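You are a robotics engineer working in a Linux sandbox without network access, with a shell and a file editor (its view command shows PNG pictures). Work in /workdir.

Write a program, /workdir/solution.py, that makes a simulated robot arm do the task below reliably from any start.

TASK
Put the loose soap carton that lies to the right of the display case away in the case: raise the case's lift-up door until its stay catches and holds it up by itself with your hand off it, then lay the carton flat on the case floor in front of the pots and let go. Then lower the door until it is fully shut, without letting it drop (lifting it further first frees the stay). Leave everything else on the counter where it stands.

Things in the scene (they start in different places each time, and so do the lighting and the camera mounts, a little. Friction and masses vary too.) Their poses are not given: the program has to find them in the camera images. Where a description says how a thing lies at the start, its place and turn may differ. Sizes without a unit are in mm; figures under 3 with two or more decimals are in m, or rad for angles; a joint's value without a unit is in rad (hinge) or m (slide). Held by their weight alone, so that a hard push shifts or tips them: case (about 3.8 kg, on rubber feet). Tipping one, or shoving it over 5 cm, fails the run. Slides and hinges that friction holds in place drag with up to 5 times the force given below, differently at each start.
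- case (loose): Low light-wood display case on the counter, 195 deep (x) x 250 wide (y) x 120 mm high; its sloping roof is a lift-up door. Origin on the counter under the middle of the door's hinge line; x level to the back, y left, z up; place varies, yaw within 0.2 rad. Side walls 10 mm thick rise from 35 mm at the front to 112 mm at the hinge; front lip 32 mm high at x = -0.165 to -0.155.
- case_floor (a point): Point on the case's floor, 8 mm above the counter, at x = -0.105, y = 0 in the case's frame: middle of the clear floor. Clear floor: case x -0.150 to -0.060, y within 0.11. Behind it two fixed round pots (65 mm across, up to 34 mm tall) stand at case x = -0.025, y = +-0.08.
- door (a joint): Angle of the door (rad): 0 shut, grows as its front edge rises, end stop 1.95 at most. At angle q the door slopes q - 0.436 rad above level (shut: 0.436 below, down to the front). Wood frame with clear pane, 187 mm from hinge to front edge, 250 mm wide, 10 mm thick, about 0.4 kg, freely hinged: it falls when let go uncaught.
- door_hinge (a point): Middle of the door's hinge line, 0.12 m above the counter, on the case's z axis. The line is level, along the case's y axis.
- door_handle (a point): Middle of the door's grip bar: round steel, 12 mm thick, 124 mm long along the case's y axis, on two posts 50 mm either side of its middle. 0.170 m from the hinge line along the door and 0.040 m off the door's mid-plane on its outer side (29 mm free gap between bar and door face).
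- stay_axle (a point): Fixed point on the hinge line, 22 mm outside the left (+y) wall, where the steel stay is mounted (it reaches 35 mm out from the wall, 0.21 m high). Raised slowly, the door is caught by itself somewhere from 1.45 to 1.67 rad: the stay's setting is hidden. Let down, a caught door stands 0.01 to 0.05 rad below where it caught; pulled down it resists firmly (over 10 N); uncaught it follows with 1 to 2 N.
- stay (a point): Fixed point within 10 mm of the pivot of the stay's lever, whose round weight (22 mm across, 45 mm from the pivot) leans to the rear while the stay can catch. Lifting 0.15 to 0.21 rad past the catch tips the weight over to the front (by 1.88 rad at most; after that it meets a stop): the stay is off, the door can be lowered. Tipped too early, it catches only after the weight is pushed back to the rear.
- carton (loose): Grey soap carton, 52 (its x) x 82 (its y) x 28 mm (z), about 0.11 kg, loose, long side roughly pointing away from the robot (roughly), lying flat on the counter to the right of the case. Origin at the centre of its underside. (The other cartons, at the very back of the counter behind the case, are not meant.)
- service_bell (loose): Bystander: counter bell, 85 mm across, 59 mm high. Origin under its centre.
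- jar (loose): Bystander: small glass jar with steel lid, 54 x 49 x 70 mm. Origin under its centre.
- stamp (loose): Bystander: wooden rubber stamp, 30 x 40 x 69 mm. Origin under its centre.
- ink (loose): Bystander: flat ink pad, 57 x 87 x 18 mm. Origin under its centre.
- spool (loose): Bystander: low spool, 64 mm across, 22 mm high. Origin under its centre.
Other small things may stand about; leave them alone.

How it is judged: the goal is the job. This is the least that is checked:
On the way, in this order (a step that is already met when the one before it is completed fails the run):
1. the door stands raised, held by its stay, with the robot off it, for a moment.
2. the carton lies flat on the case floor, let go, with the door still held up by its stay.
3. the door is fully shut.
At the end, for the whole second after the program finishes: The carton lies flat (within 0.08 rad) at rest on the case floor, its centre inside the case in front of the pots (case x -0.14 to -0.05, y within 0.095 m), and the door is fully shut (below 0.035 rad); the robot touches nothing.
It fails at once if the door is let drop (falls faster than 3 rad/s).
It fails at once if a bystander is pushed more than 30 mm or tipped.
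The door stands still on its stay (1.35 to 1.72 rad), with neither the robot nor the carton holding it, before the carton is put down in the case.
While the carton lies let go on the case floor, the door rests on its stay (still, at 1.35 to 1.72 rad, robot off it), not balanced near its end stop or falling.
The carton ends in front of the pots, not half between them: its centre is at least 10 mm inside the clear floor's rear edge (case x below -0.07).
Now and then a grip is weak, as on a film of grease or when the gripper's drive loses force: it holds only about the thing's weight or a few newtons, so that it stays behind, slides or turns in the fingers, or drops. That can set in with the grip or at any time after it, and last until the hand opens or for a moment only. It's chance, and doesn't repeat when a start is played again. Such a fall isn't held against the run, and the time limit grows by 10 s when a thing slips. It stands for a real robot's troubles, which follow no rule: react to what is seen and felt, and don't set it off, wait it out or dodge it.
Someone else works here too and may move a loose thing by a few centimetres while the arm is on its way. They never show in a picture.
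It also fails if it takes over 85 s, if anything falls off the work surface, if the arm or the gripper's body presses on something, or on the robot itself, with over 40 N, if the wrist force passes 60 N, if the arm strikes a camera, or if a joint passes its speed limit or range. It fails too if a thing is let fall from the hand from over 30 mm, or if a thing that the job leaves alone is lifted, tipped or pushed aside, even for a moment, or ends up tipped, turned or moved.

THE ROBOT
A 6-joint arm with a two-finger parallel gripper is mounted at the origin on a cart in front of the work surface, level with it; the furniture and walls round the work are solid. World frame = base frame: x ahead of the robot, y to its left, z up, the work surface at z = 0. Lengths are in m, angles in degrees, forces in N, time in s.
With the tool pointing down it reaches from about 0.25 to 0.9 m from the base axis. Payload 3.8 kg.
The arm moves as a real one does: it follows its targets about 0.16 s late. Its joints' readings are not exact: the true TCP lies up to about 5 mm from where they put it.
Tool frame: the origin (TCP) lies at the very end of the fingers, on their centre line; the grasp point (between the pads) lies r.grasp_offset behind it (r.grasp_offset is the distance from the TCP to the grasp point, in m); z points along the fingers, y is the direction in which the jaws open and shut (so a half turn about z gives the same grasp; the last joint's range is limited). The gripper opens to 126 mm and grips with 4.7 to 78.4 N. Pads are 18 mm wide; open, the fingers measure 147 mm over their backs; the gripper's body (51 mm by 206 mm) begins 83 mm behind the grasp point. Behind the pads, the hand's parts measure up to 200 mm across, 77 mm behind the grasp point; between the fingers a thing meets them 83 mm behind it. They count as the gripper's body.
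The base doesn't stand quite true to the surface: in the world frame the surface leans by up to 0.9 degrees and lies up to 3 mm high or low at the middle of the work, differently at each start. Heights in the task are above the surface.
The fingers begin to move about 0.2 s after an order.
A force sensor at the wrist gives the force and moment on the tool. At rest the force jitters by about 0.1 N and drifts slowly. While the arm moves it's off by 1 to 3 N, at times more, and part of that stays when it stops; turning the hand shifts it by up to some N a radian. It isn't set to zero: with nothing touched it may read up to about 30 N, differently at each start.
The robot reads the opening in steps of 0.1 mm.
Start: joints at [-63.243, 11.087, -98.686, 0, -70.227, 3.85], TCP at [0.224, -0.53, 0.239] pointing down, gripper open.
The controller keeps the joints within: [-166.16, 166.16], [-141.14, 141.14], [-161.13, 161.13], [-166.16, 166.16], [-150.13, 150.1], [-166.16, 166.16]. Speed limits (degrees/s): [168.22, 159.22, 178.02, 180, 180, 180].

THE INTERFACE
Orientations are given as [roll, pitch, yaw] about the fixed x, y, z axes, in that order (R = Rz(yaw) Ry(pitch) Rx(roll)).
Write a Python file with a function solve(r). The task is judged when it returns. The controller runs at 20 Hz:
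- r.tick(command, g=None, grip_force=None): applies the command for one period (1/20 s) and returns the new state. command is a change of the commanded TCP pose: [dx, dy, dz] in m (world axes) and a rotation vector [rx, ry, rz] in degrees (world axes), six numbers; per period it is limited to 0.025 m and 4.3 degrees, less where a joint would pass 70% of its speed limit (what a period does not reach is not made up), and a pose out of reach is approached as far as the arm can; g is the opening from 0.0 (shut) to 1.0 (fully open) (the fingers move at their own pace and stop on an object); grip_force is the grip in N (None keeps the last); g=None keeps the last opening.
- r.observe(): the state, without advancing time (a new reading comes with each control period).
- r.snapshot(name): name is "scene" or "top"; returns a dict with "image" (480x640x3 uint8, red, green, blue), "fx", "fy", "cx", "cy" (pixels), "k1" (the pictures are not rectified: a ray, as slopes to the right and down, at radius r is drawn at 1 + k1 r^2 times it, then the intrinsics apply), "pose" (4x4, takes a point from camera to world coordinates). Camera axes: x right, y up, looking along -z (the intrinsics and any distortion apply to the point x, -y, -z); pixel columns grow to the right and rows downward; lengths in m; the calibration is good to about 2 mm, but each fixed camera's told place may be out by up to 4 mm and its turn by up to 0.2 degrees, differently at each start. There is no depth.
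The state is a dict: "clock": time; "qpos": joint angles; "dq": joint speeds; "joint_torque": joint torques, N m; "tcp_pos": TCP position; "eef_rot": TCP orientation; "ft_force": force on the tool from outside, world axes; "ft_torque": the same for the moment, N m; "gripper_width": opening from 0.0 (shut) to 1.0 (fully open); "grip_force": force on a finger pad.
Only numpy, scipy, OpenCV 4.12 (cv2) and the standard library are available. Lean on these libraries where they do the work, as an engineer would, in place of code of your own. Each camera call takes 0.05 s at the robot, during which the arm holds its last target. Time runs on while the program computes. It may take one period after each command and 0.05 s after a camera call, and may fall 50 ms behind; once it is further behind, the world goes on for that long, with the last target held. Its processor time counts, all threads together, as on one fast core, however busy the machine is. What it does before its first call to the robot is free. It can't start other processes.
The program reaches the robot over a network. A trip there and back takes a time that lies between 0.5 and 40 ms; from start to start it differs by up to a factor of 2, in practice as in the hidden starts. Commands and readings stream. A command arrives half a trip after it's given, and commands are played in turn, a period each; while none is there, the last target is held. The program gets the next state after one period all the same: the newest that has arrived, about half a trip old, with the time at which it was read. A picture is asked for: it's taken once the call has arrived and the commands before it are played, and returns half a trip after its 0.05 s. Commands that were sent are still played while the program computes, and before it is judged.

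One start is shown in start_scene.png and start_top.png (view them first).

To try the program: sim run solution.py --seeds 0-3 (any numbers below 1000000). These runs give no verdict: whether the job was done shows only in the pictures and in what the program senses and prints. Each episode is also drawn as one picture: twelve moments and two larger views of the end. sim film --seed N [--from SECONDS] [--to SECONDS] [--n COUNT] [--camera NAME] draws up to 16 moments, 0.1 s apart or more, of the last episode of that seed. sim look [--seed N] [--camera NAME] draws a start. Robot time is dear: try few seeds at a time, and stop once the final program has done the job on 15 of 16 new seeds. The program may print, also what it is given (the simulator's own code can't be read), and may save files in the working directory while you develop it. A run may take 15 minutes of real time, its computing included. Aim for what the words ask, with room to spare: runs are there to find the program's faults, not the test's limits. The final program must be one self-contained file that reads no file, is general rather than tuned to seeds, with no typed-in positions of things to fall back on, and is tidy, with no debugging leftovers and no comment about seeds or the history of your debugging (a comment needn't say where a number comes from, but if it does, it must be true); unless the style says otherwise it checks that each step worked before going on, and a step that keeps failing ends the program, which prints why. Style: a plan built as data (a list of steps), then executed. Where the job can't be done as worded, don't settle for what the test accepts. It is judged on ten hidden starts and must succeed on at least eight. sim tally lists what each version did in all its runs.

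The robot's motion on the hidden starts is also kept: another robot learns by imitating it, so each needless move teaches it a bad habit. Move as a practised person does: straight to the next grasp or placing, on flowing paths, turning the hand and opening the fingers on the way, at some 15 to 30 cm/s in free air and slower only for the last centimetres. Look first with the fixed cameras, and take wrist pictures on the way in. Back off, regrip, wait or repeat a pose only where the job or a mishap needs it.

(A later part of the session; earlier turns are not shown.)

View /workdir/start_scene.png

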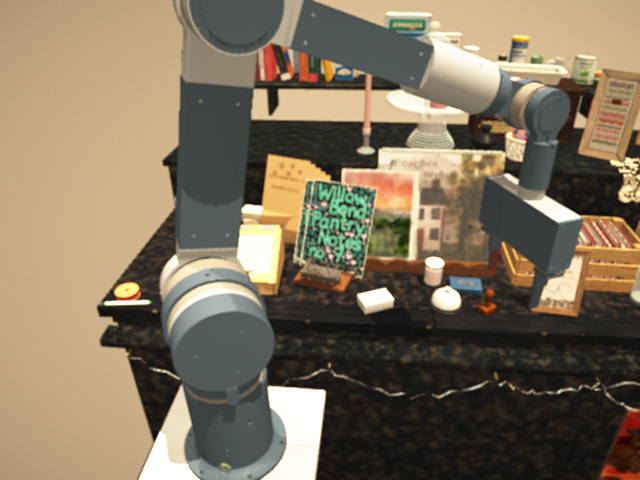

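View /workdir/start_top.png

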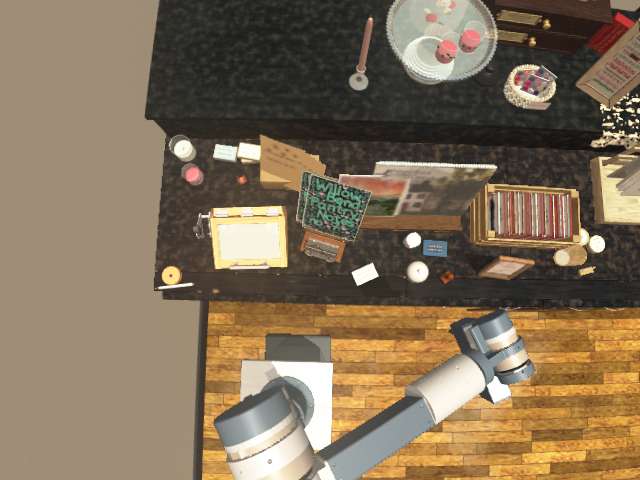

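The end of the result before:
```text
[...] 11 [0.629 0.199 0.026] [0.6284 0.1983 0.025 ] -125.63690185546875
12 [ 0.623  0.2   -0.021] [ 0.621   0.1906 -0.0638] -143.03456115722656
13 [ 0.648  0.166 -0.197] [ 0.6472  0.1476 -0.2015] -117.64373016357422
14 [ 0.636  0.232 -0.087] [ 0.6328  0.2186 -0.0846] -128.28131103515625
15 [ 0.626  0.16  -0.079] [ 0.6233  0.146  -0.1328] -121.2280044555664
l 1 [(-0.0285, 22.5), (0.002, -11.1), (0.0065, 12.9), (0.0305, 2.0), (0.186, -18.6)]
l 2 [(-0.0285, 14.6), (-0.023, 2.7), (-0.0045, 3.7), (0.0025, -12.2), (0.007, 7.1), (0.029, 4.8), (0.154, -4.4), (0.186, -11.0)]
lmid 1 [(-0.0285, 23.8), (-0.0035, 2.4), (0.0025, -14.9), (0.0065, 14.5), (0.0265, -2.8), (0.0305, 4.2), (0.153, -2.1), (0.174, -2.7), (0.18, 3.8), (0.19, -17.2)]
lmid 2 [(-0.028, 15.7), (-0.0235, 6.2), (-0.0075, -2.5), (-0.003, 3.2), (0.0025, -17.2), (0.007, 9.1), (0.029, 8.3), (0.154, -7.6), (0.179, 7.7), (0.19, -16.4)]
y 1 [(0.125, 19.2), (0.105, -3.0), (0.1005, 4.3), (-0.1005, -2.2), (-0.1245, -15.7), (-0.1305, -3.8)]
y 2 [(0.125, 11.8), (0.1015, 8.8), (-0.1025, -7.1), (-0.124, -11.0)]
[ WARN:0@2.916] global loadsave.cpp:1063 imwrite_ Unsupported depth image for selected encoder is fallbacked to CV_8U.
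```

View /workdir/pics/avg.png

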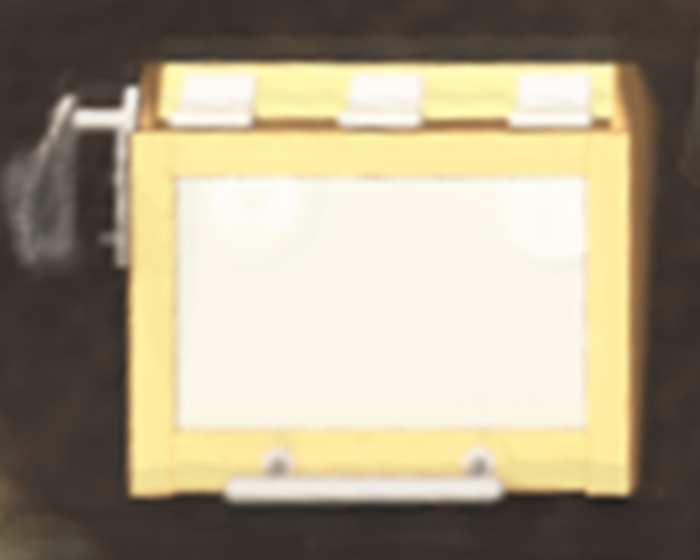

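```bash
cd /workdir; mkdir -p logs; cat > harness.py <<'E'

import pickle as _pk, time as _tm, builtins as _b, traceback as _tb
_solve=solve
class _R:
    def __init__(s,r): s.r=r; s.grasp_offset=r.grasp_offset; s.IKError=r.IKError; s.log=[]; s.snaps=[]; s.t=0
    def observe(s): return s.r.observe()
    def tick(s,c,g=None,grip_force=None):
        st=s.r.tick(c,g,grip_force); s.t=st['clock']; s.log.append(dict(st,cmd=np.array(c),g=g,gf=grip_force)); return st
    def snapshot(s,n):
        d=s.r.snapshot(n); s.snaps.append((s.t,n,d)); return d
def solve(r):
    global print
    R=_R(r)
    print=lambda *a:_b.print('[%.2f]'%R.t,*a)
    try: _solve(R)
    except Exception: _b.print(_tb.format_exc())
    R.snapshot('top');R.snapshot('scene')
    p=R.snaps[0][2]['pose'];k="%.4f"%abs(p[0,3]*p[1,3]*1000)
    _pk.dump((R.log,R.snaps),open('/workdir/logs/k%s.pkl'%k,'wb'));_b.print('KEY',k)
E
cat > go.sh <<'E'
#!/bin/bash
cd /workdir; cat ${2:-solution.py} harness.py > dev.py; sim run dev.py --seeds $1 | tee o.txt
python3 - <<'P'
import re,os
for b in re.split(r'(?m)^(?=seed \d+:)',open('o.txt').read()):
    m=re.match(r'seed (\d+):.*?KEY (\S+)',b,re.S)
    if m: os.rename(f'logs/k{m[2]}.pkl',f'logs/s{m[1]}.pkl')
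P
E
chmod +x go.sh
cat > base.py <<'E'
from collections import deque

import cv2
import numpy as np
from scipy.optimize import minimize
from scipy.spatial.transform import Rotation, Slerp

DT = 0.05
UP = np.array([0.0, 0.0, 1.0])
HINGE_Z, SHUT_SLOPE = 0.12, 0.436
def door_point(q, along, y, off):
    s = q - SHUT_SLOPE
    along, y, off = np.broadcast_arrays(along, y, off)
    return np.stack([off * np.sin(s) - along * np.cos(s), y,
                     HINGE_Z + along * np.sin(s) + off * np.cos(s)], -1)
def to_world(pose, points):
    pose, points = np.asarray(pose), np.asarray(points)
    x, y, yaw = pose[..., 0], pose[..., 1], pose[..., 2]
    c, s = np.cos(yaw), np.sin(yaw)
    px, py, pz = points[..., 0], points[..., 1], points[..., 2]
    return np.stack(np.broadcast_arrays(x + c * px - s * py, y + s * px + c * py, pz), -1)
E
cat > ex1.py <<'E'
exec(open('/workdir/base.py').read())
E
cat base.py > ex1.py; cat >> ex1.py <<'E'
def frame(yaw,pitch):
    d=np.array([np.cos(pitch),0,-np.sin(pitch)]); j=-np.array([np.sin(pitch),0,np.cos(pitch)])
    return Rotation.from_euler('z',yaw)*Rotation.from_matrix(np.c_[np.cross(j,d),j,d])
def solve(r):
    r.snapshot('top')
    case=np.array([0.6244,0.1701,-0.046])
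    st=r.observe(); S=dict(p=st['tcp_pos'].copy(),R=Rotation.from_euler('xyz',st['eef_rot'],degrees=True))
    def send(p,R,g=None,f=None):
        st=r.tick(np.r_[p-S['p'],(R*S['R'].inv()).as_rotvec(degrees=True)],g,f);S['p']=p;S['R']=R;return st
    mj=lambda n:[(lambda u:u*u*(3-2*u))((i+1)/n) for i in range(n)]
    def line(p,R,T,g=None):
        p0=S['p'];sl=Slerp([0,1],Rotation.concatenate([S['R'],R]))
        for u in mj(int(T/DT)): send(p0+(p-p0)*u,sl(u),g)
    def hold(T,g=None,f=None):
        for i in range(int(T/DT)): send(S['p'],S['R'],g,f)
    def H(q,back=0):
        R=frame(case[2],np.radians(62+16*q/1.6))
        return to_world(case,door_point(q,.17,0,.04))+R.apply([0,0,.017-back]),R
    def arc(a,b,T):
        f0=r.observe()['ft_force']
        for u in mj(int(T/DT)):
            st=send(*H(a+(b-a)*u))
            if np.linalg.norm(st['ft_force']-f0)>(9 if b<a else 25): print('stop',a+(b-a)*u); return a+(b-a)*u
        return b
    line(*H(0,.07),3.5,.35); r.snapshot('top'); r.snapshot('scene')
    line(*H(0),1); hold(.5); print('close'); hold(1.2,0,12); r.snapshot('top');r.snapshot('scene')
    print('raise');q=arc(0,1.35,3)
    for a in (1.45,1.5,1.55): q=arc(q,a,.5);hold(.3); r.snapshot('top')
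    print('probe');q=arc(q,1.36,2.5)
    if q<=1.3601:
        q=arc(q,1.68,1.5);hold(.3); r.snapshot('top');print('probe');q=arc(q,1.48,2.5)
    hold(.5);q=arc(q,q+.03,.4); hold(.5); print('open'); hold(.8,.27);r.snapshot('top');r.snapshot('scene')
    line(*H(q,.06),.8)
    line(np.array([.42,-.1,.2]),Rotation.from_euler('xyz',[180,-20,0],degrees=True),2.5,.85); r.snapshot('top');r.snapshot('scene')
    line(np.array([.40,-.29,.08]),S['R'],1.5);hold(.5)
E
./go.sh 5 ex1.py
```

```text
seed 5: ran (21.9 s)
  peaks (forces smoothed over 0.04 s; joint_speed as a share of its limit): {'wrist_N': 18.65, 'joint_speed': 0.54}
  printed:
    [5.22] close
    [6.37] raise
    [11.92] probe
    [12.64] stop 1.51814688
    [14.04] open
    KEY 38.3361
seed 5 drawn, picture: /workdir/pics/film_19_5.png
1 run
```

View /workdir/pics/film_19_5.png

```bash
cd /workdir; cat > show.py <<'E'
import pickle,sys,numpy as np
from scipy.spatial.transform import Rotation as Ro
np.set_printoptions(precision=1,suppress=True,linewidth=200,floatmode='fixed')
L,S=pickle.load(open(f'logs/s{sys.argv[1]}.pkl','rb'))
a,b,k=float(sys.argv[2]),float(sys.argv[3]),int(sys.argv[4])
c=np.cumsum([l['cmd'][:3] for l in L],0)+[.2235,-.5289,.2374];f0=L[0]['ft_force']
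for i,l in enumerate(L):
    if a<=l['clock']<=b and i%k==0:
        R=Ro.from_euler('xyz',l['eef_rot'],degrees=True)
        print('%.2f'%l['clock'],l['tcp_pos']*1e3,'c-m',(c[i]-l['tcp_pos'])*1e3,'F',l['ft_force']-f0,'w %.1f g %.1f'%(l['gripper_width']*126,l['grip_force']), l['qpos'] if len(sys.argv)>5 else '')
E
python3 show.py 5 0 4.5 4 q; python3 show.py 5 4.5 6.4 1;python3 show.py 5 6.4 11.8 3; python3 show.py 5 11.8 14.8 1; python3 show.py 5 14.8 22 5 q
cat > snaps.py <<'E'
import pickle,sys,numpy as np,cv2
L,S=pickle.load(open(f'logs/s{sys.argv[1]}.pkl','rb'))
T=[]
for t,n,d in S:
    im=d['image'][140:320,150:430] if n=='top' else d['image'][100:340,100:473]
    im=cv2.resize(im[...,::-1],(560,360),interpolation=cv2.INTER_CUBIC);cv2.putText(im,'%.2f'%t,(5,20),0,.7,(0,255,0),2);T.append(im)
if len(sys.argv)>2:T=T[int(sys.argv[2]):int(sys.argv[3])]
while len(T)%3:T.append(T[0]*0)
cv2.imwrite('pics/snaps.png',np.vstack([np.hstack(T[i:i+3]) for i in range(0,len(T),3)]))
E
python3 snaps.py 5
```

View /workdir/pics/snaps.png

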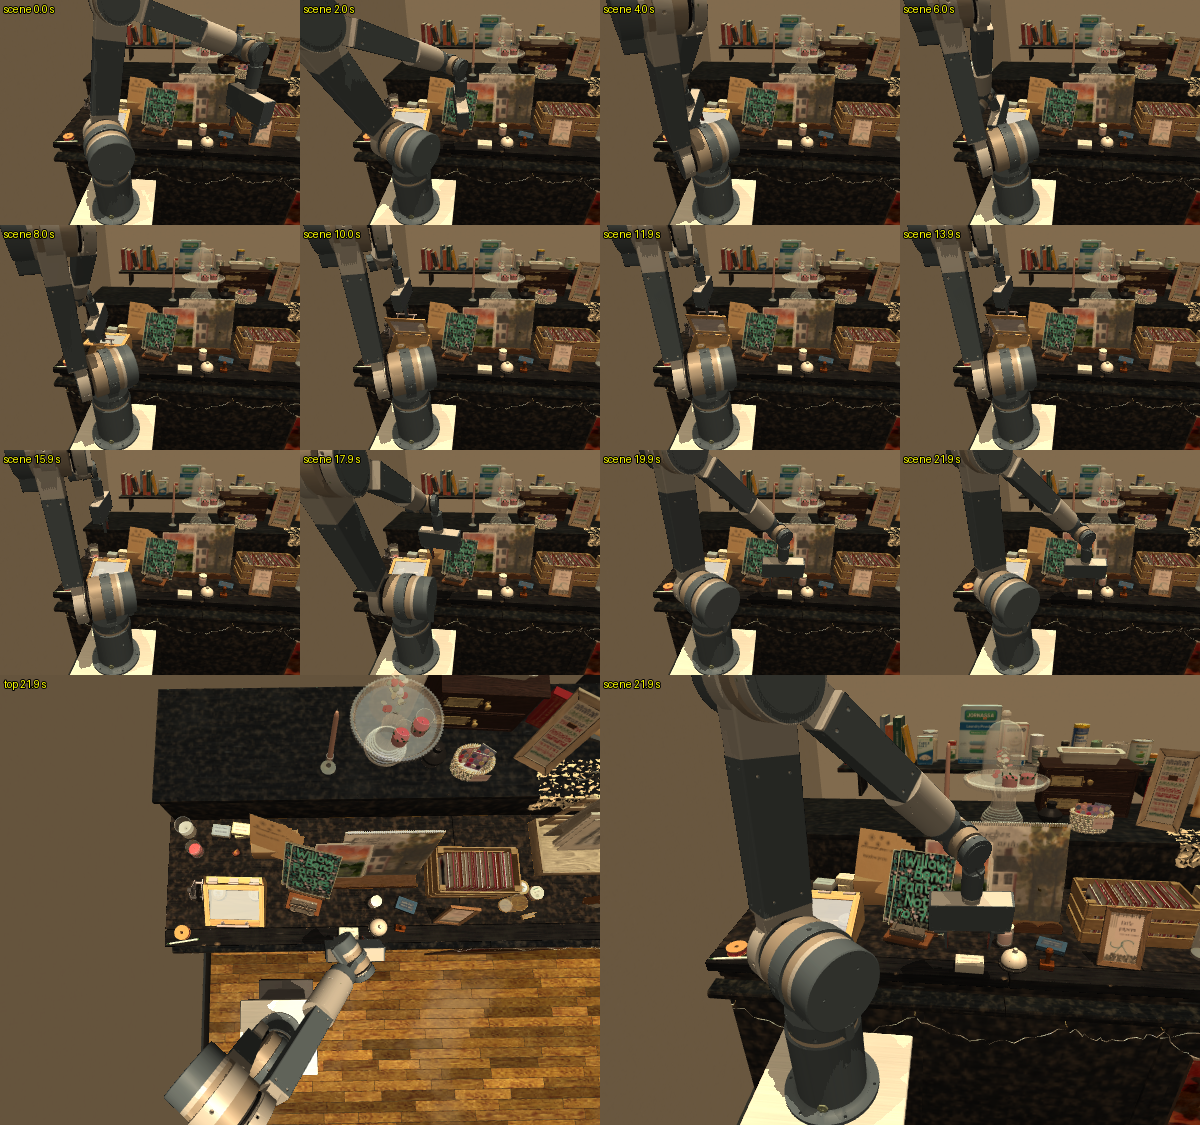

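```text
0.12 [ 223.5 -528.9  237.4] c-m [ 0.2  0.5 -0.1] F [0.0 0.0 0.0] w 125.9 g 0.0 [-63.2  11.1 -98.8   0.0 -70.2   3.9]
0.32 [ 223.4 -528.9  238.0] c-m [ 3.1 10.3 -2.1] F [ 0.1 -1.0  1.0] w 124.4 g 0.0 [-63.2  11.1 -98.8   0.0 -70.2   3.9]
0.52 [ 225.4 -517.7  236.8] c-m [ 7.4 20.9 -4.2] F [-0.1  0.0  0.1] w 85.2 g 0.0 [ -62.8    9.9 -100.3    0.4  -69.8    4.8]
0.72 [ 233.6 -493.2  233.1] c-m [ 8.5 28.5 -5.3] F [-0.5 -1.3 -0.2] w 46.9 g 0.0 [ -61.4    7.6 -103.2    1.4  -68.7    6.5]
0.92 [ 243.6 -459.9  228.2] c-m [10.4 36.0 -6.6] F [-0.7  0.6 -0.1] w 44.1 g 0.0 [ -59.5    4.4 -107.2    2.7  -67.4    9.0]
1.12 [ 255.6 -418.3  222.0] c-m [12.3 42.3 -7.5] F [-2.6 -0.5  2.2] w 44.1 g 0.0 [ -56.9    0.4 -112.0    4.4  -65.8   12.5]
1.32 [ 269.5 -369.8  214.7] c-m [13.8 47.3 -8.3] F [-0.5  2.6  0.7] w 44.1 g 0.0 [ -53.3   -4.2 -117.3    6.1  -63.9   17.0]
1.52 [ 285.1 -316.0  206.6] c-m [14.9 51.0 -8.8] F [-0.1 -1.7  0.0] w 44.1 g 0.0 [ -48.4   -9.3 -122.8    7.8  -61.7   23.0]
1.72 [ 301.7 -258.7  198.0] c-m [15.6 53.5 -9.1] F [-0.2 -0.6  1.1] w 44.1 g 0.0 [ -41.9  -14.7 -128.3    9.1  -59.2   30.9]
1.92 [ 319.1 -199.2  189.0] c-m [15.8 54.6 -9.2] F [1.4 0.3 0.1] w 44.1 g 0.0 [ -33.4  -19.9 -133.5    9.5  -56.2   41.2]
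2.12 [ 337.7 -136.8  179.9] c-m [14.6 52.0 -9.1] F [ 0.4 -0.4  0.3] w 44.1 g 0.0 [ -22.7  -24.4 -138.0    8.7  -52.5   54.6]
2.32 [354.4 -77.9 170.9] c-m [14.6 50.6 -8.7] F [-2.0 -1.5 -0.6] w 44.1 g 0.0 [ -10.0  -27.3 -141.6    5.1  -48.1   71.2]
2.52 [370.6 -21.3 163.1] c-m [13.9 47.5 -8.9] F [-0.5 -0.8 -0.8] w 44.1 g 0.0 [   3.3  -27.9 -144.1   -1.0  -43.5   89.9]
2.72 [386.5  31.7 157.7] c-m [ 11.9  42.5 -10.7] F [-0.1  1.2  0.6] w 44.1 g 0.0 [  15.4  -26.3 -145.4   -8.9  -39.2  109.1]
2.92 [398.9  78.6 149.7] c-m [11.2 36.4 -8.8] F [ 0.9 -0.7 -0.6] w 44.1 g 0.0 [  24.9  -22.5 -145.6  -17.3  -35.9  126.7]
3.12 [406.0 115.9 139.4] c-m [13.4 31.1 -3.3] F [-1.4 -1.2 -0.2] w 44.1 g 0.0 [  31.8  -18.2 -145.3  -25.0  -33.8  141.2]
3.32 [415.3 146.8 135.3] c-m [10.4 22.0 -2.5] F [-1.6 -0.8  2.4] w 44.1 g 0.0 [  36.3  -14.5 -144.2  -31.0  -32.6  152.0]
3.52 [421.1 167.1 132.2] c-m [ 7.5 11.6 -0.9] F [-0.5  0.8 -0.4] w 44.1 g 0.0 [  38.9  -11.8 -143.3  -34.8  -32.1  158.8]
3.87 [427.7 177.8 132.3] c-m [ 3.1  1.2 -4.8] F [-0.4 -0.3 -0.6] w 44.1 g 0.0 [  40.0  -10.2 -142.5  -37.0  -31.9  161.8]
4.07 [431.1 181.0 127.5] c-m [  6.9  -2.3 -13.7] F [-0.5  0.3  1.0] w 44.1 g 0.0 [  39.8   -9.1 -142.4  -38.1  -30.8  162.7]
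4.27 [439.7 179.7 112.8] c-m [  8.0  -1.5 -17.1] F [-0.7  1.0  0.2] w 44.1 g 0.0 [  38.5   -6.3 -142.4  -40.9  -28.2  164.9]
4.47 [449.0 175.3  95.4] c-m [  7.5   2.5 -16.3] F [-1.3  1.5 -0.1] w 44.1 g 0.0 [  36.5   -3.2 -142.2  -43.3  -25.3  166.0]
4.52 [452.0 174.6  92.4] c-m [  6.1   3.2 -16.5] F [-1.4  0.4  0.1] w 44.1 g 0.0 
4.57 [455.0 174.0  89.6] c-m [  4.6   3.7 -16.4] F [-0.6  0.6  0.0] w 44.1 g 0.0 
4.62 [457.7 173.5  87.1] c-m [  3.0   4.2 -15.9] F [-0.1  0.9 -0.4] w 44.1 g 0.0 
4.67 [459.9 172.9  84.7] c-m [  1.5   4.7 -14.8] F [-0.0  0.5 -0.8] w 44.1 g 0.0 
4.72 [461.7 172.4  82.6] c-m [ -0.1   5.2 -13.1] F [-0.7  0.5  0.2] w 44.1 g 0.0 
4.77 [463.0 172.0  80.9] c-m [ -1.4   5.6 -11.4] F [-1.5  0.1 -0.3] w 44.1 g 0.0 
4.82 [463.9 171.7  79.6] c-m [ -2.3   5.9 -10.2] F [-0.9  0.4 -1.3] w 44.1 g 0.0 
4.87 [464.4 171.6  79.0] c-m [-2.8  6.0 -9.5] F [-1.3  0.2 -0.3] w 44.1 g 0.0 
4.92 [464.6 171.7  78.8] c-m [-3.0  5.9 -9.4] F [-0.7  0.1 -0.3] w 44.1 g 0.0 
4.97 [464.7 171.9  78.8] c-m [-3.1  5.7 -9.4] F [-1.0  0.3 -0.1] w 44.1 g 0.0 
5.02 [464.8 172.0  78.9] c-m [-3.2  5.6 -9.4] F [-0.6  0.3 -0.2] w 44.1 g 0.0 
5.07 [464.8 172.0  78.9] c-m [-3.2  5.6 -9.4] F [-0.9  0.1  0.1] w 44.1 g 0.0 
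5.12 [464.8 172.0  78.9] c-m [-3.2  5.6 -9.4] F [-0.9  0.2 -0.0] w 44.1 g 0.0 
5.17 [464.8 172.1  78.9] c-m [-3.2  5.6 -9.4] F [-0.8  0.1 -0.0] w 44.1 g 0.0 
5.22 [464.8 172.1  78.9] c-m [-3.2  5.6 -9.4] F [-0.7 -0.1  0.1] w 44.1 g 0.0 
5.27 [464.8 172.1  78.9] c-m [-3.2  5.6 -9.4] F [-0.9  0.1  0.0] w 44.1 g 0.0 
5.32 [464.8 172.1  78.9] c-m [-3.2  5.6 -9.4] F [-0.9  0.1 -0.0] w 44.1 g 0.0 
5.37 [464.8 172.1  78.9] c-m [-3.2  5.6 -9.4] F [-0.9 -0.2 -0.2] w 44.1 g 0.0 
5.42 [464.8 172.1  78.9] c-m [-3.2  5.6 -9.4] F [-0.6  0.1  0.1] w 44.1 g 0.0 
5.47 [464.8 172.1  78.9] c-m [-3.2  5.6 -9.4] F [-0.9 -0.1  0.1] w 42.5 g 0.0 
5.52 [464.8 172.1  78.9] c-m [-3.2  5.6 -9.4] F [-0.7  0.1 -0.4] w 35.1 g 0.0 
5.57 [464.8 172.1  78.9] c-m [-3.2  5.6 -9.4] F [-0.8 -0.3  0.1] w 25.1 g 0.0 
5.62 [464.0 171.7  78.2] c-m [-2.4  6.0 -8.8] F [-26.5   7.3  -8.2] w 14.7 g 11.9 
5.67 [464.9 172.1  79.0] c-m [-3.3  5.5 -9.6] F [ 0.6 -0.8 -0.6] w 11.6 g 12.0 
5.72 [464.9 172.1  79.0] c-m [-3.3  5.5 -9.6] F [-0.0 -0.7 -2.1] w 11.6 g 12.0 
5.77 [464.9 172.1  79.0] c-m [-3.3  5.5 -9.5] F [ 0.2 -0.7 -2.4] w 11.6 g 12.0 
5.82 [464.9 172.1  79.0] c-m [-3.3  5.5 -9.5] F [ 0.1 -1.1 -2.3] w 11.6 g 12.0 
5.87 [464.9 172.1  79.0] c-m [-3.3  5.5 -9.5] F [ 0.4 -0.8 -2.3] w 11.6 g 12.0 
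5.92 [464.9 172.1  79.0] c-m [-3.3  5.5 -9.5] F [ 0.3 -0.9 -2.4] w 11.6 g 12.0 
5.97 [464.9 172.1  79.0] c-m [-3.3  5.5 -9.5] F [ 0.2 -0.8 -2.4] w 11.6 g 12.0 
6.02 [464.9 172.1  79.0] c-m [-3.3  5.5 -9.5] F [ 0.3 -0.7 -2.5] w 11.6 g 12.0 
6.07 [464.9 172.1  79.0] c-m [-3.3  5.5 -9.5] F [ 0.2 -1.1 -2.5] w 11.6 g 12.0 
6.12 [464.9 172.1  79.0] c-m [-3.3  5.5 -9.5] F [ 0.3 -0.8 -2.5] w 11.6 g 12.0 
6.17 [464.9 172.1  79.0] c-m [-3.3  5.5 -9.5] F [ 0.3 -0.8 -2.4] w 11.6 g 12.0 
6.22 [464.9 172.1  79.0] c-m [-3.3  5.5 -9.5] F [ 0.4 -0.8 -2.3] w 11.6 g 12.0 
6.27 [464.9 172.1  79.0] c-m [-3.3  5.5 -9.5] F [ 0.4 -0.7 -2.4] w 11.6 g 12.0 
6.32 [464.9 172.1  79.0] c-m [-3.3  5.5 -9.5] F [ 0.1 -0.7 -2.5] w 11.6 g 12.0 
6.37 [464.9 172.1  79.0] c-m [-3.3  5.5 -9.5] F [ 0.3 -0.6 -2.4] w 11.6 g 12.0 
6.57 [464.9 172.1  79.0] c-m [-3.4  5.5 -9.4] F [ 0.4 -0.6 -2.4] w 11.6 g 12.0 
6.72 [464.9 172.1  79.0] c-m [-3.9  5.5 -6.6] F [ 0.0 -1.1 -2.1] w 11.6 g 12.0 
6.87 [464.7 172.2  79.4] c-m [-4.8  5.5 -1.3] F [ 4.1 -2.5 -2.9] w 11.6 g 12.0 
7.02 [463.9 171.9  84.0] c-m [-5.3  5.9  2.5] F [-4.8  7.4 -4.3] w 11.6 g 12.0 
7.17 [462.6 171.7  92.1] c-m [-4.9  6.1  5.3] F [-8.9  8.9 -3.5] w 11.6 g 12.0 
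7.32 [461.5 171.5 102.4] c-m [-4.1  6.3  7.9] F [-9.1  8.9 -3.0] w 11.6 g 12.0 
7.47 [460.9 171.2 114.7] c-m [-2.7  6.5  9.9] F [-7.3  4.8 -3.3] w 11.6 g 12.0 
7.62 [461.0 171.6 129.0] c-m [-0.4  6.1 11.2] F [  3.3 -11.0  -4.6] w 11.6 g 12.0 
7.77 [462.7 171.7 144.3] c-m [ 1.9  5.8 12.2] F [ 2.0 -8.9 -4.1] w 11.6 g 12.0 
7.92 [465.8 171.3 159.8] c-m [ 4.5  5.9 12.9] F [-1.6 -8.9 -3.4] w 11.6 g 11.9 
8.07 [470.4 170.8 175.5] c-m [ 7.3  6.1 13.0] F [-8.7 -8.0 -0.3] w 11.6 g 11.9 
8.22 [477.2 170.4 192.2] c-m [ 9.5  6.1 11.0] F [-12.8  -9.2   0.5] w 11.6 g 11.9 
8.37 [486.9 170.0 210.6] c-m [9.8 6.0 6.1] F [ -8.7 -12.3   1.9] w 11.6 g 11.9 
8.52 [497.0 169.7 225.0] c-m [10.5  5.8  3.5] F [-13.9 -10.3   4.8] w 11.6 g 11.9 
8.67 [508.0 169.6 237.6] c-m [10.4  5.4  0.9] F [-10.4  -8.6   6.2] w 11.6 g 12.0 
8.82 [519.7 169.4 248.5] c-m [ 9.3  5.1 -1.9] F [-8.6 -7.5  5.8] w 11.6 g 12.0 
8.97 [530.8 169.2 257.3] c-m [ 7.8  4.9 -4.3] F [-6.2 -6.5  4.3] w 11.6 g 12.0 
9.12 [540.9 168.9 264.1] c-m [ 5.7  4.8 -6.5] F [-6.5 -5.5  4.2] w 11.6 g 12.0 
9.27 [549.3 168.6 269.0] c-m [ 3.2  4.8 -8.4] F [-4.5 -5.0  3.0] w 11.6 g 12.0 
9.42 [555.8 168.4 272.4] c-m [  0.1   4.9 -10.2] F [-5.1 -3.9  3.5] w 11.6 g 12.0 
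9.57 [559.8 168.3 274.3] c-m [ -2.8   5.0 -11.5] F [-4.3 -4.3  3.4] w 11.6 g 12.0 
9.72 [561.3 168.2 275.0] c-m [  0.9   4.8 -10.0] F [-3.8 -3.5  2.5] w 11.6 g 12.0 
9.87 [565.0 168.0 276.7] c-m [ 4.1  4.6 -9.0] F [-3.9 -3.4  2.1] w 11.6 g 12.0 
10.02 [572.0 167.8 279.7] c-m [  0.5   4.8 -10.8] F [-3.4 -4.1  2.3] w 11.6 g 12.0 
10.17 [576.9 167.6 281.3] c-m [ -4.3   4.9 -12.3] F [-3.5 -4.1  3.7] w 11.6 g 12.0 
10.39 [576.9 167.6 281.2] c-m [ -4.1   4.9 -12.2] F [-3.6 -3.5  4.8] w 11.6 g 12.0 
10.54 [577.0 167.6 281.2] c-m [ -1.5   4.8 -11.3] F [-5.2 -2.8  8.4] w 11.6 g 12.0 
10.69 [579.0 167.5 281.8] c-m [ -0.0   4.7 -10.8] F [-5.3 -2.9  6.9] w 11.6 g 12.0 
10.84 [582.5 167.3 282.8] c-m [ -1.8   4.8 -11.3] F [-4.2 -3.0  6.5] w 11.6 g 12.0 
10.99 [585.0 167.2 283.4] c-m [ -4.2   4.9 -11.9] F [-4.1 -3.2  7.5] w 11.6 g 12.0 
11.22 [585.2 167.2 283.4] c-m [ -4.3   4.9 -11.9] F [-3.7 -2.9  6.9] w 11.6 g 12.0 
11.37 [585.2 167.3 283.5] c-m [ -1.5   4.8 -11.2] F [-3.6 -3.7  4.5] w 11.6 g 12.0 
11.52 [587.1 167.1 284.0] c-m [  0.1   4.7 -10.8] F [-3.3 -2.5  4.1] w 11.6 g 12.0 
11.67 [590.8 167.0 284.7] c-m [ -1.7   4.8 -11.1] F [-3.5 -2.3  7.3] w 11.6 g 12.0 
11.82 [593.4 166.9 285.2] c-m [ -4.3   4.9 -11.6] F [-3.8 -2.9  6.8] w 11.6 g 12.0 
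11.87 [593.6 166.8 285.3] c-m [ -4.5   4.9 -11.7] F [-3.6 -2.6  7.3] w 11.6 g 12.0 
11.92 [593.6 166.8 285.3] c-m [ -4.6   4.9 -11.7] F [-3.6 -2.8  6.8] w 11.6 g 12.0 
12.04 [593.6 166.8 285.3] c-m [ -4.6   4.9 -11.7] F [-3.4 -2.3  6.6] w 11.6 g 12.0 
12.09 [593.6 166.8 285.3] c-m [ -4.7   4.9 -11.7] F [-3.2 -2.4  6.6] w 11.6 g 12.0 
12.14 [593.6 166.8 285.3] c-m [ -4.9   4.9 -11.8] F [-3.6 -2.4  6.8] w 11.6 g 12.0 
12.19 [593.6 166.8 285.3] c-m [ -5.1   4.9 -11.8] F [-3.2 -2.2  6.6] w 11.6 g 12.0 
12.24 [593.6 166.8 285.3] c-m [ -5.4   5.0 -11.9] F [-3.5 -2.5  6.8] w 11.6 g 12.0 
12.29 [593.6 166.8 285.3] c-m [ -5.8   5.0 -12.0] F [-3.6 -2.4  6.7] w 11.6 g 12.0 
12.34 [593.6 166.8 285.3] c-m [ -6.2   5.0 -12.1] F [-3.2 -2.5  6.5] w 11.6 g 12.0 
12.39 [593.6 166.8 285.3] c-m [ -6.7   5.0 -12.2] F [-3.2 -2.5  6.7] w 11.6 g 12.0 
12.44 [593.6 166.8 285.3] c-m [ -7.2   5.0 -12.3] F [-3.3 -2.3  6.7] w 11.6 g 12.0 
12.49 [593.6 166.8 285.3] c-m [ -7.8   5.1 -12.5] F [-3.4 -2.4  6.9] w 11.6 g 12.0 
12.54 [593.6 166.8 285.3] c-m [ -8.5   5.1 -12.6] F [-3.2 -2.4  6.4] w 11.6 g 12.0 
12.59 [593.5 166.8 285.2] c-m [ -9.0   5.2 -12.7] F [-3.5 -1.5 10.4] w 11.6 g 12.0 
12.64 [593.2 166.7 284.9] c-m [ -9.4   5.3 -12.6] F [-5.1  0.6 17.9] w 11.6 g 12.0 
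12.69 [592.7 166.6 284.8] c-m [ -9.0   5.4 -12.5] F [-4.6  4.9 16.0] w 11.6 g 12.0 
12.74 [592.2 166.5 284.7] c-m [ -8.5   5.5 -12.5] F [-4.0  8.6 14.7] w 11.6 g 12.0 
12.79 [592.0 166.4 284.7] c-m [ -8.2   5.6 -12.4] F [-4.2  9.8 15.1] w 11.6 g 12.0 
12.84 [591.7 166.3 284.6] c-m [ -7.9   5.7 -12.3] F [-4.2 11.4 14.2] w 11.6 g 12.0 
12.89 [591.6 166.3 284.6] c-m [ -7.8   5.7 -12.3] F [-3.8 11.7 14.0] w 11.6 g 12.0 
12.94 [591.6 166.3 284.6] c-m [ -7.8   5.7 -12.3] F [-3.9 11.6 14.1] w 11.6 g 12.0 
12.99 [591.6 166.3 284.6] c-m [ -7.8   5.7 -12.3] F [-4.2 11.6 14.3] w 11.6 g 12.0 
13.04 [591.6 166.3 284.6] c-m [ -7.8   5.7 -12.3] F [-4.2 11.7 14.2] w 11.6 g 12.0 
13.09 [591.6 166.3 284.6] c-m [ -7.8   5.7 -12.3] F [-4.0 11.6 14.2] w 11.6 g 12.0 
13.14 [591.6 166.3 284.6] c-m [ -7.8   5.7 -12.3] F [-3.8 11.3 14.4] w 11.6 g 12.0 
13.19 [591.6 166.3 284.6] c-m [ -7.6   5.7 -12.3] F [-4.1 11.6 14.3] w 11.6 g 12.0 
13.24 [591.6 166.3 284.6] c-m [ -7.1   5.7 -12.1] F [-4.2 11.6 14.2] w 11.6 g 12.0 
13.29 [591.6 166.3 284.6] c-m [ -6.3   5.6 -11.9] F [-4.2 11.4 14.3] w 11.6 g 12.0 
13.34 [591.6 166.3 284.6] c-m [ -5.3   5.6 -11.7] F [-4.0 11.4 14.4] w 11.6 g 12.0 
13.39 [591.6 166.3 284.6] c-m [ -4.4   5.5 -11.5] F [-4.2 11.2 14.3] w 11.6 g 12.0 
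13.44 [591.6 166.3 284.6] c-m [ -3.6   5.5 -11.3] F [-4.0 11.3 14.3] w 11.6 g 12.0 
13.49 [591.6 166.5 284.6] c-m [ -3.0   5.3 -11.1] F [-4.2  7.6 11.9] w 11.6 g 12.0 
13.54 [591.9 166.6 284.9] c-m [ -3.1   5.1 -11.3] F [-2.4  4.5  3.6] w 11.6 g 12.0 
13.59 [592.4 166.8 285.0] c-m [ -3.7   5.0 -11.5] F [-3.2  0.5  5.6] w 11.6 g 12.0 
13.64 [592.6 166.8 285.0] c-m [ -3.9   4.9 -11.5] F [-3.4 -0.9  6.9] w 11.6 g 12.0 
13.69 [592.9 166.9 285.1] c-m [ -4.2   4.9 -11.5] F [-3.3 -3.0  6.7] w 11.6 g 12.0 
13.74 [593.0 166.9 285.1] c-m [ -4.3   4.8 -11.6] F [-3.0 -4.0  7.3] w 11.6 g 12.0 
13.79 [593.1 166.9 285.1] c-m [ -4.3   4.8 -11.5] F [-3.5 -4.2  7.2] w 11.6 g 12.0 
13.84 [593.1 166.9 285.1] c-m [ -4.3   4.8 -11.6] F [-3.0 -4.0  7.4] w 11.6 g 12.0 
13.89 [593.1 166.9 285.1] c-m [ -4.3   4.8 -11.6] F [-3.4 -3.9  7.3] w 11.6 g 12.0 
13.94 [593.1 166.9 285.1] c-m [ -4.3   4.8 -11.6] F [-3.2 -3.8  7.3] w 11.6 g 12.0 
13.99 [593.1 166.9 285.1] c-m [ -4.3   4.8 -11.6] F [-3.1 -3.7  7.3] w 11.6 g 12.0 
14.04 [593.1 166.9 285.1] c-m [ -4.3   4.8 -11.5] F [-3.1 -4.0  7.3] w 11.6 g 12.0 
14.09 [593.1 166.9 285.1] c-m [ -4.3   4.8 -11.6] F [-3.1 -4.2  7.3] w 11.6 g 12.0 
14.14 [593.1 166.9 285.1] c-m [ -4.3   4.8 -11.6] F [-3.2 -3.8  7.3] w 11.6 g 12.0 
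14.19 [593.1 166.9 285.1] c-m [ -4.3   4.9 -11.6] F [-3.2 -4.0  7.3] w 11.6 g 12.0 
14.24 [593.1 166.9 285.1] c-m [ -4.3   4.9 -11.6] F [-3.2 -3.8  7.5] w 11.6 g 12.0 
14.29 [593.0 167.0 284.9] c-m [ -4.3   4.8 -11.4] F [-0.4  0.4 -0.3] w 13.1 g 0.0 
14.34 [593.1 167.0 285.0] c-m [ -4.3   4.8 -11.5] F [ 0.1 -0.0 -0.1] w 20.6 g 0.3 
14.39 [593.0 167.0 284.8] c-m [ -4.2   4.8 -11.3] F [-0.8 -0.3 -1.1] w 29.0 g 0.5 
14.44 [593.0 167.0 284.5] c-m [ -4.2   4.8 -11.0] F [-1.1  0.1  0.6] w 32.2 g 0.5 
14.49 [593.0 167.0 284.2] c-m [ -4.2   4.8 -10.6] F [-1.2 -0.0  0.7] w 33.4 g 0.5 
14.54 [592.8 167.3 283.8] c-m [ -4.1   4.5 -10.3] F [-1.2 -0.8  1.0] w 33.8 g 0.5 
14.59 [592.4 167.2 283.6] c-m [ -3.7   4.5 -10.0] F [-1.1  0.2  0.8] w 34.0 g 0.5 
14.64 [592.3 167.2 283.4] c-m [-3.5  4.5 -9.9] F [-1.0  0.0  0.9] w 34.0 g 0.5 
14.69 [592.3 167.2 283.4] c-m [-3.5  4.6 -9.9] F [-1.0  0.8  0.7] w 34.0 g 0.6 
14.74 [592.3 166.9 283.4] c-m [-3.6  4.8 -9.9] F [-1.2  1.7  0.1] w 34.0 g 0.6 
14.79 [592.4 166.7 283.4] c-m [-3.6  5.1 -9.9] F [-1.5  1.1  0.0] w 34.0 g 0.6 
15.04 [592.5 166.4 283.4] c-m [-3.9  5.4 -9.2] F [-1.3  1.6  0.2] w 34.0 g 0.6 [  21.8    6.4 -100.1   -5.1  -62.8  116.1]
15.29 [589.4 165.0 283.2] c-m [-4.8  6.9  8.9] F [-1.3 -0.2 -2.0] w 34.0 g 0.4 [  21.8    6.4 -100.1   -5.1  -63.4  116.1]
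15.54 [586.7 163.8 307.5] c-m [-8.0  8.4 11.0] F [-0.9  0.9 -1.0] w 34.0 g 0.0 [ 21.8   5.1 -98.7  -5.0 -65.8 116.1]
15.79 [581.5 165.5 334.8] c-m [-5.8  6.9 -2.7] F [-0.0 -0.6 -0.3] w 34.0 g 0.0 [ 22.2   3.6 -97.3  -5.0 -68.4 116.1]
16.04 [579.4 166.6 342.2] c-m [ -8.0  -1.8 -13.8] F [-0.1  0.1 -0.3] w 35.6 g 0.0 [ 22.4   3.2 -96.9  -4.9 -69.2 115.5]
16.29 [569.3 159.4 336.6] c-m [ -9.7 -15.3 -18.2] F [ 1.4  0.1 -0.2] w 86.1 g 0.0 [ 22.1   2.0 -98.8  -4.9 -68.7 110.9]
16.54 [555.3 136.9 324.7] c-m [-13.2 -23.3 -21.2] F [ 0.3  0.4 -0.8] w 107.0 g 0.0 [  20.6   -0.5 -102.7   -5.3  -66.7  101.7]
16.79 [537.0 104.1 308.9] c-m [-16.0 -27.6 -23.3] F [-3.0  0.1  1.8] w 107.1 g 0.0 [  18.3   -3.9 -108.0   -5.8  -64.0   88.8]
17.04 [515.5  65.8 290.4] c-m [-17.6 -29.6 -24.3] F [0.1 0.7 2.1] w 107.1 g 0.0 [  15.0   -7.7 -113.9   -6.0  -60.7   73.0]
17.29 [493.5  22.7 271.4] c-m [-18.7 -26.8 -24.9] F [-0.5 -1.0  2.6] w 107.1 g 0.0 [  10.7  -11.7 -119.7   -6.0  -57.1   54.9]
17.54 [471.2 -17.2 252.3] c-m [-17.5 -23.9 -23.8] F [-2.0 -0.8  0.8] w 107.1 g 0.0 [   5.3  -15.1 -124.7   -4.5  -53.7   35.6]
17.79 [451.2 -52.6 235.2] c-m [-15.0 -19.0 -21.4] F [-2.1  0.7 -2.3] w 107.1 g 0.0 [  -0.6  -17.6 -128.5   -2.0  -50.9   16.5]
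18.04 [435.4 -80.7 221.6] c-m [-11.1 -11.6 -17.9] F [-0.8  0.4  1.4] w 107.1 g 0.0 [  -6.1  -19.0 -131.0    1.0  -49.0    0.2]
18.29 [425.7 -98.2 213.3] c-m [ -5.7  -1.8 -13.3] F [-3.0 -1.4 -1.3] w 107.1 g 0.0 [  -9.8  -19.5 -132.2    3.1  -48.0  -10.4]
18.69 [ 423.9 -106.3  210.2] c-m [ -5.3  -7.7 -19.1] F [-1.2 -0.3 -0.5] w 107.1 g 0.0 [ -11.4  -19.5 -132.6    4.0  -47.2  -14.0]
18.94 [ 422.0 -128.2  197.8] c-m [ -7.2 -21.0 -28.9] F [-0.9  0.1 -1.3] w 107.1 g 0.0 [ -15.3  -17.9 -132.9    6.0  -45.5  -19.1]
19.19 [ 416.1 -166.7  171.2] c-m [ -6.1 -28.3 -31.2] F [-1.7 -0.7 -0.6] w 107.1 g 0.0 [ -22.0  -13.9 -132.9    9.5  -42.5  -28.3]
19.44 [ 408.4 -211.7  139.1] c-m [ -3.1 -29.0 -28.0] F [-1.8 -1.7  1.1] w 107.1 g 0.0 [ -29.4   -8.2 -132.0   13.8  -39.4  -39.0]
19.69 [ 403.8 -255.1  112.0] c-m [ -2.3 -20.8 -23.1] F [-1.8  0.4 -1.8] w 107.1 g 0.0 [ -35.6   -2.2 -130.1   17.7  -36.9  -48.5]
19.94 [ 400.4 -284.9   93.0] c-m [ -0.3  -5.0 -13.0] F [-0.8 -2.2 -2.1] w 107.1 g 0.0 [ -39.5    2.1 -128.3   20.3  -35.5  -54.6]
20.19 [ 402.1 -294.4   89.3] c-m [-2.1  4.5 -9.4] F [-1.6 -1.5 -0.4] w 107.1 g 0.0 [ -40.4    3.3 -127.5   21.0  -35.2  -56.2]
20.44 [ 403.1 -295.2   90.0] c-m [ -3.1   5.3 -10.0] F [-1.9 -1.2 -0.6] w 107.1 g 0.0 [ -40.4    3.3 -127.4   21.0  -35.1  -56.3]
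```

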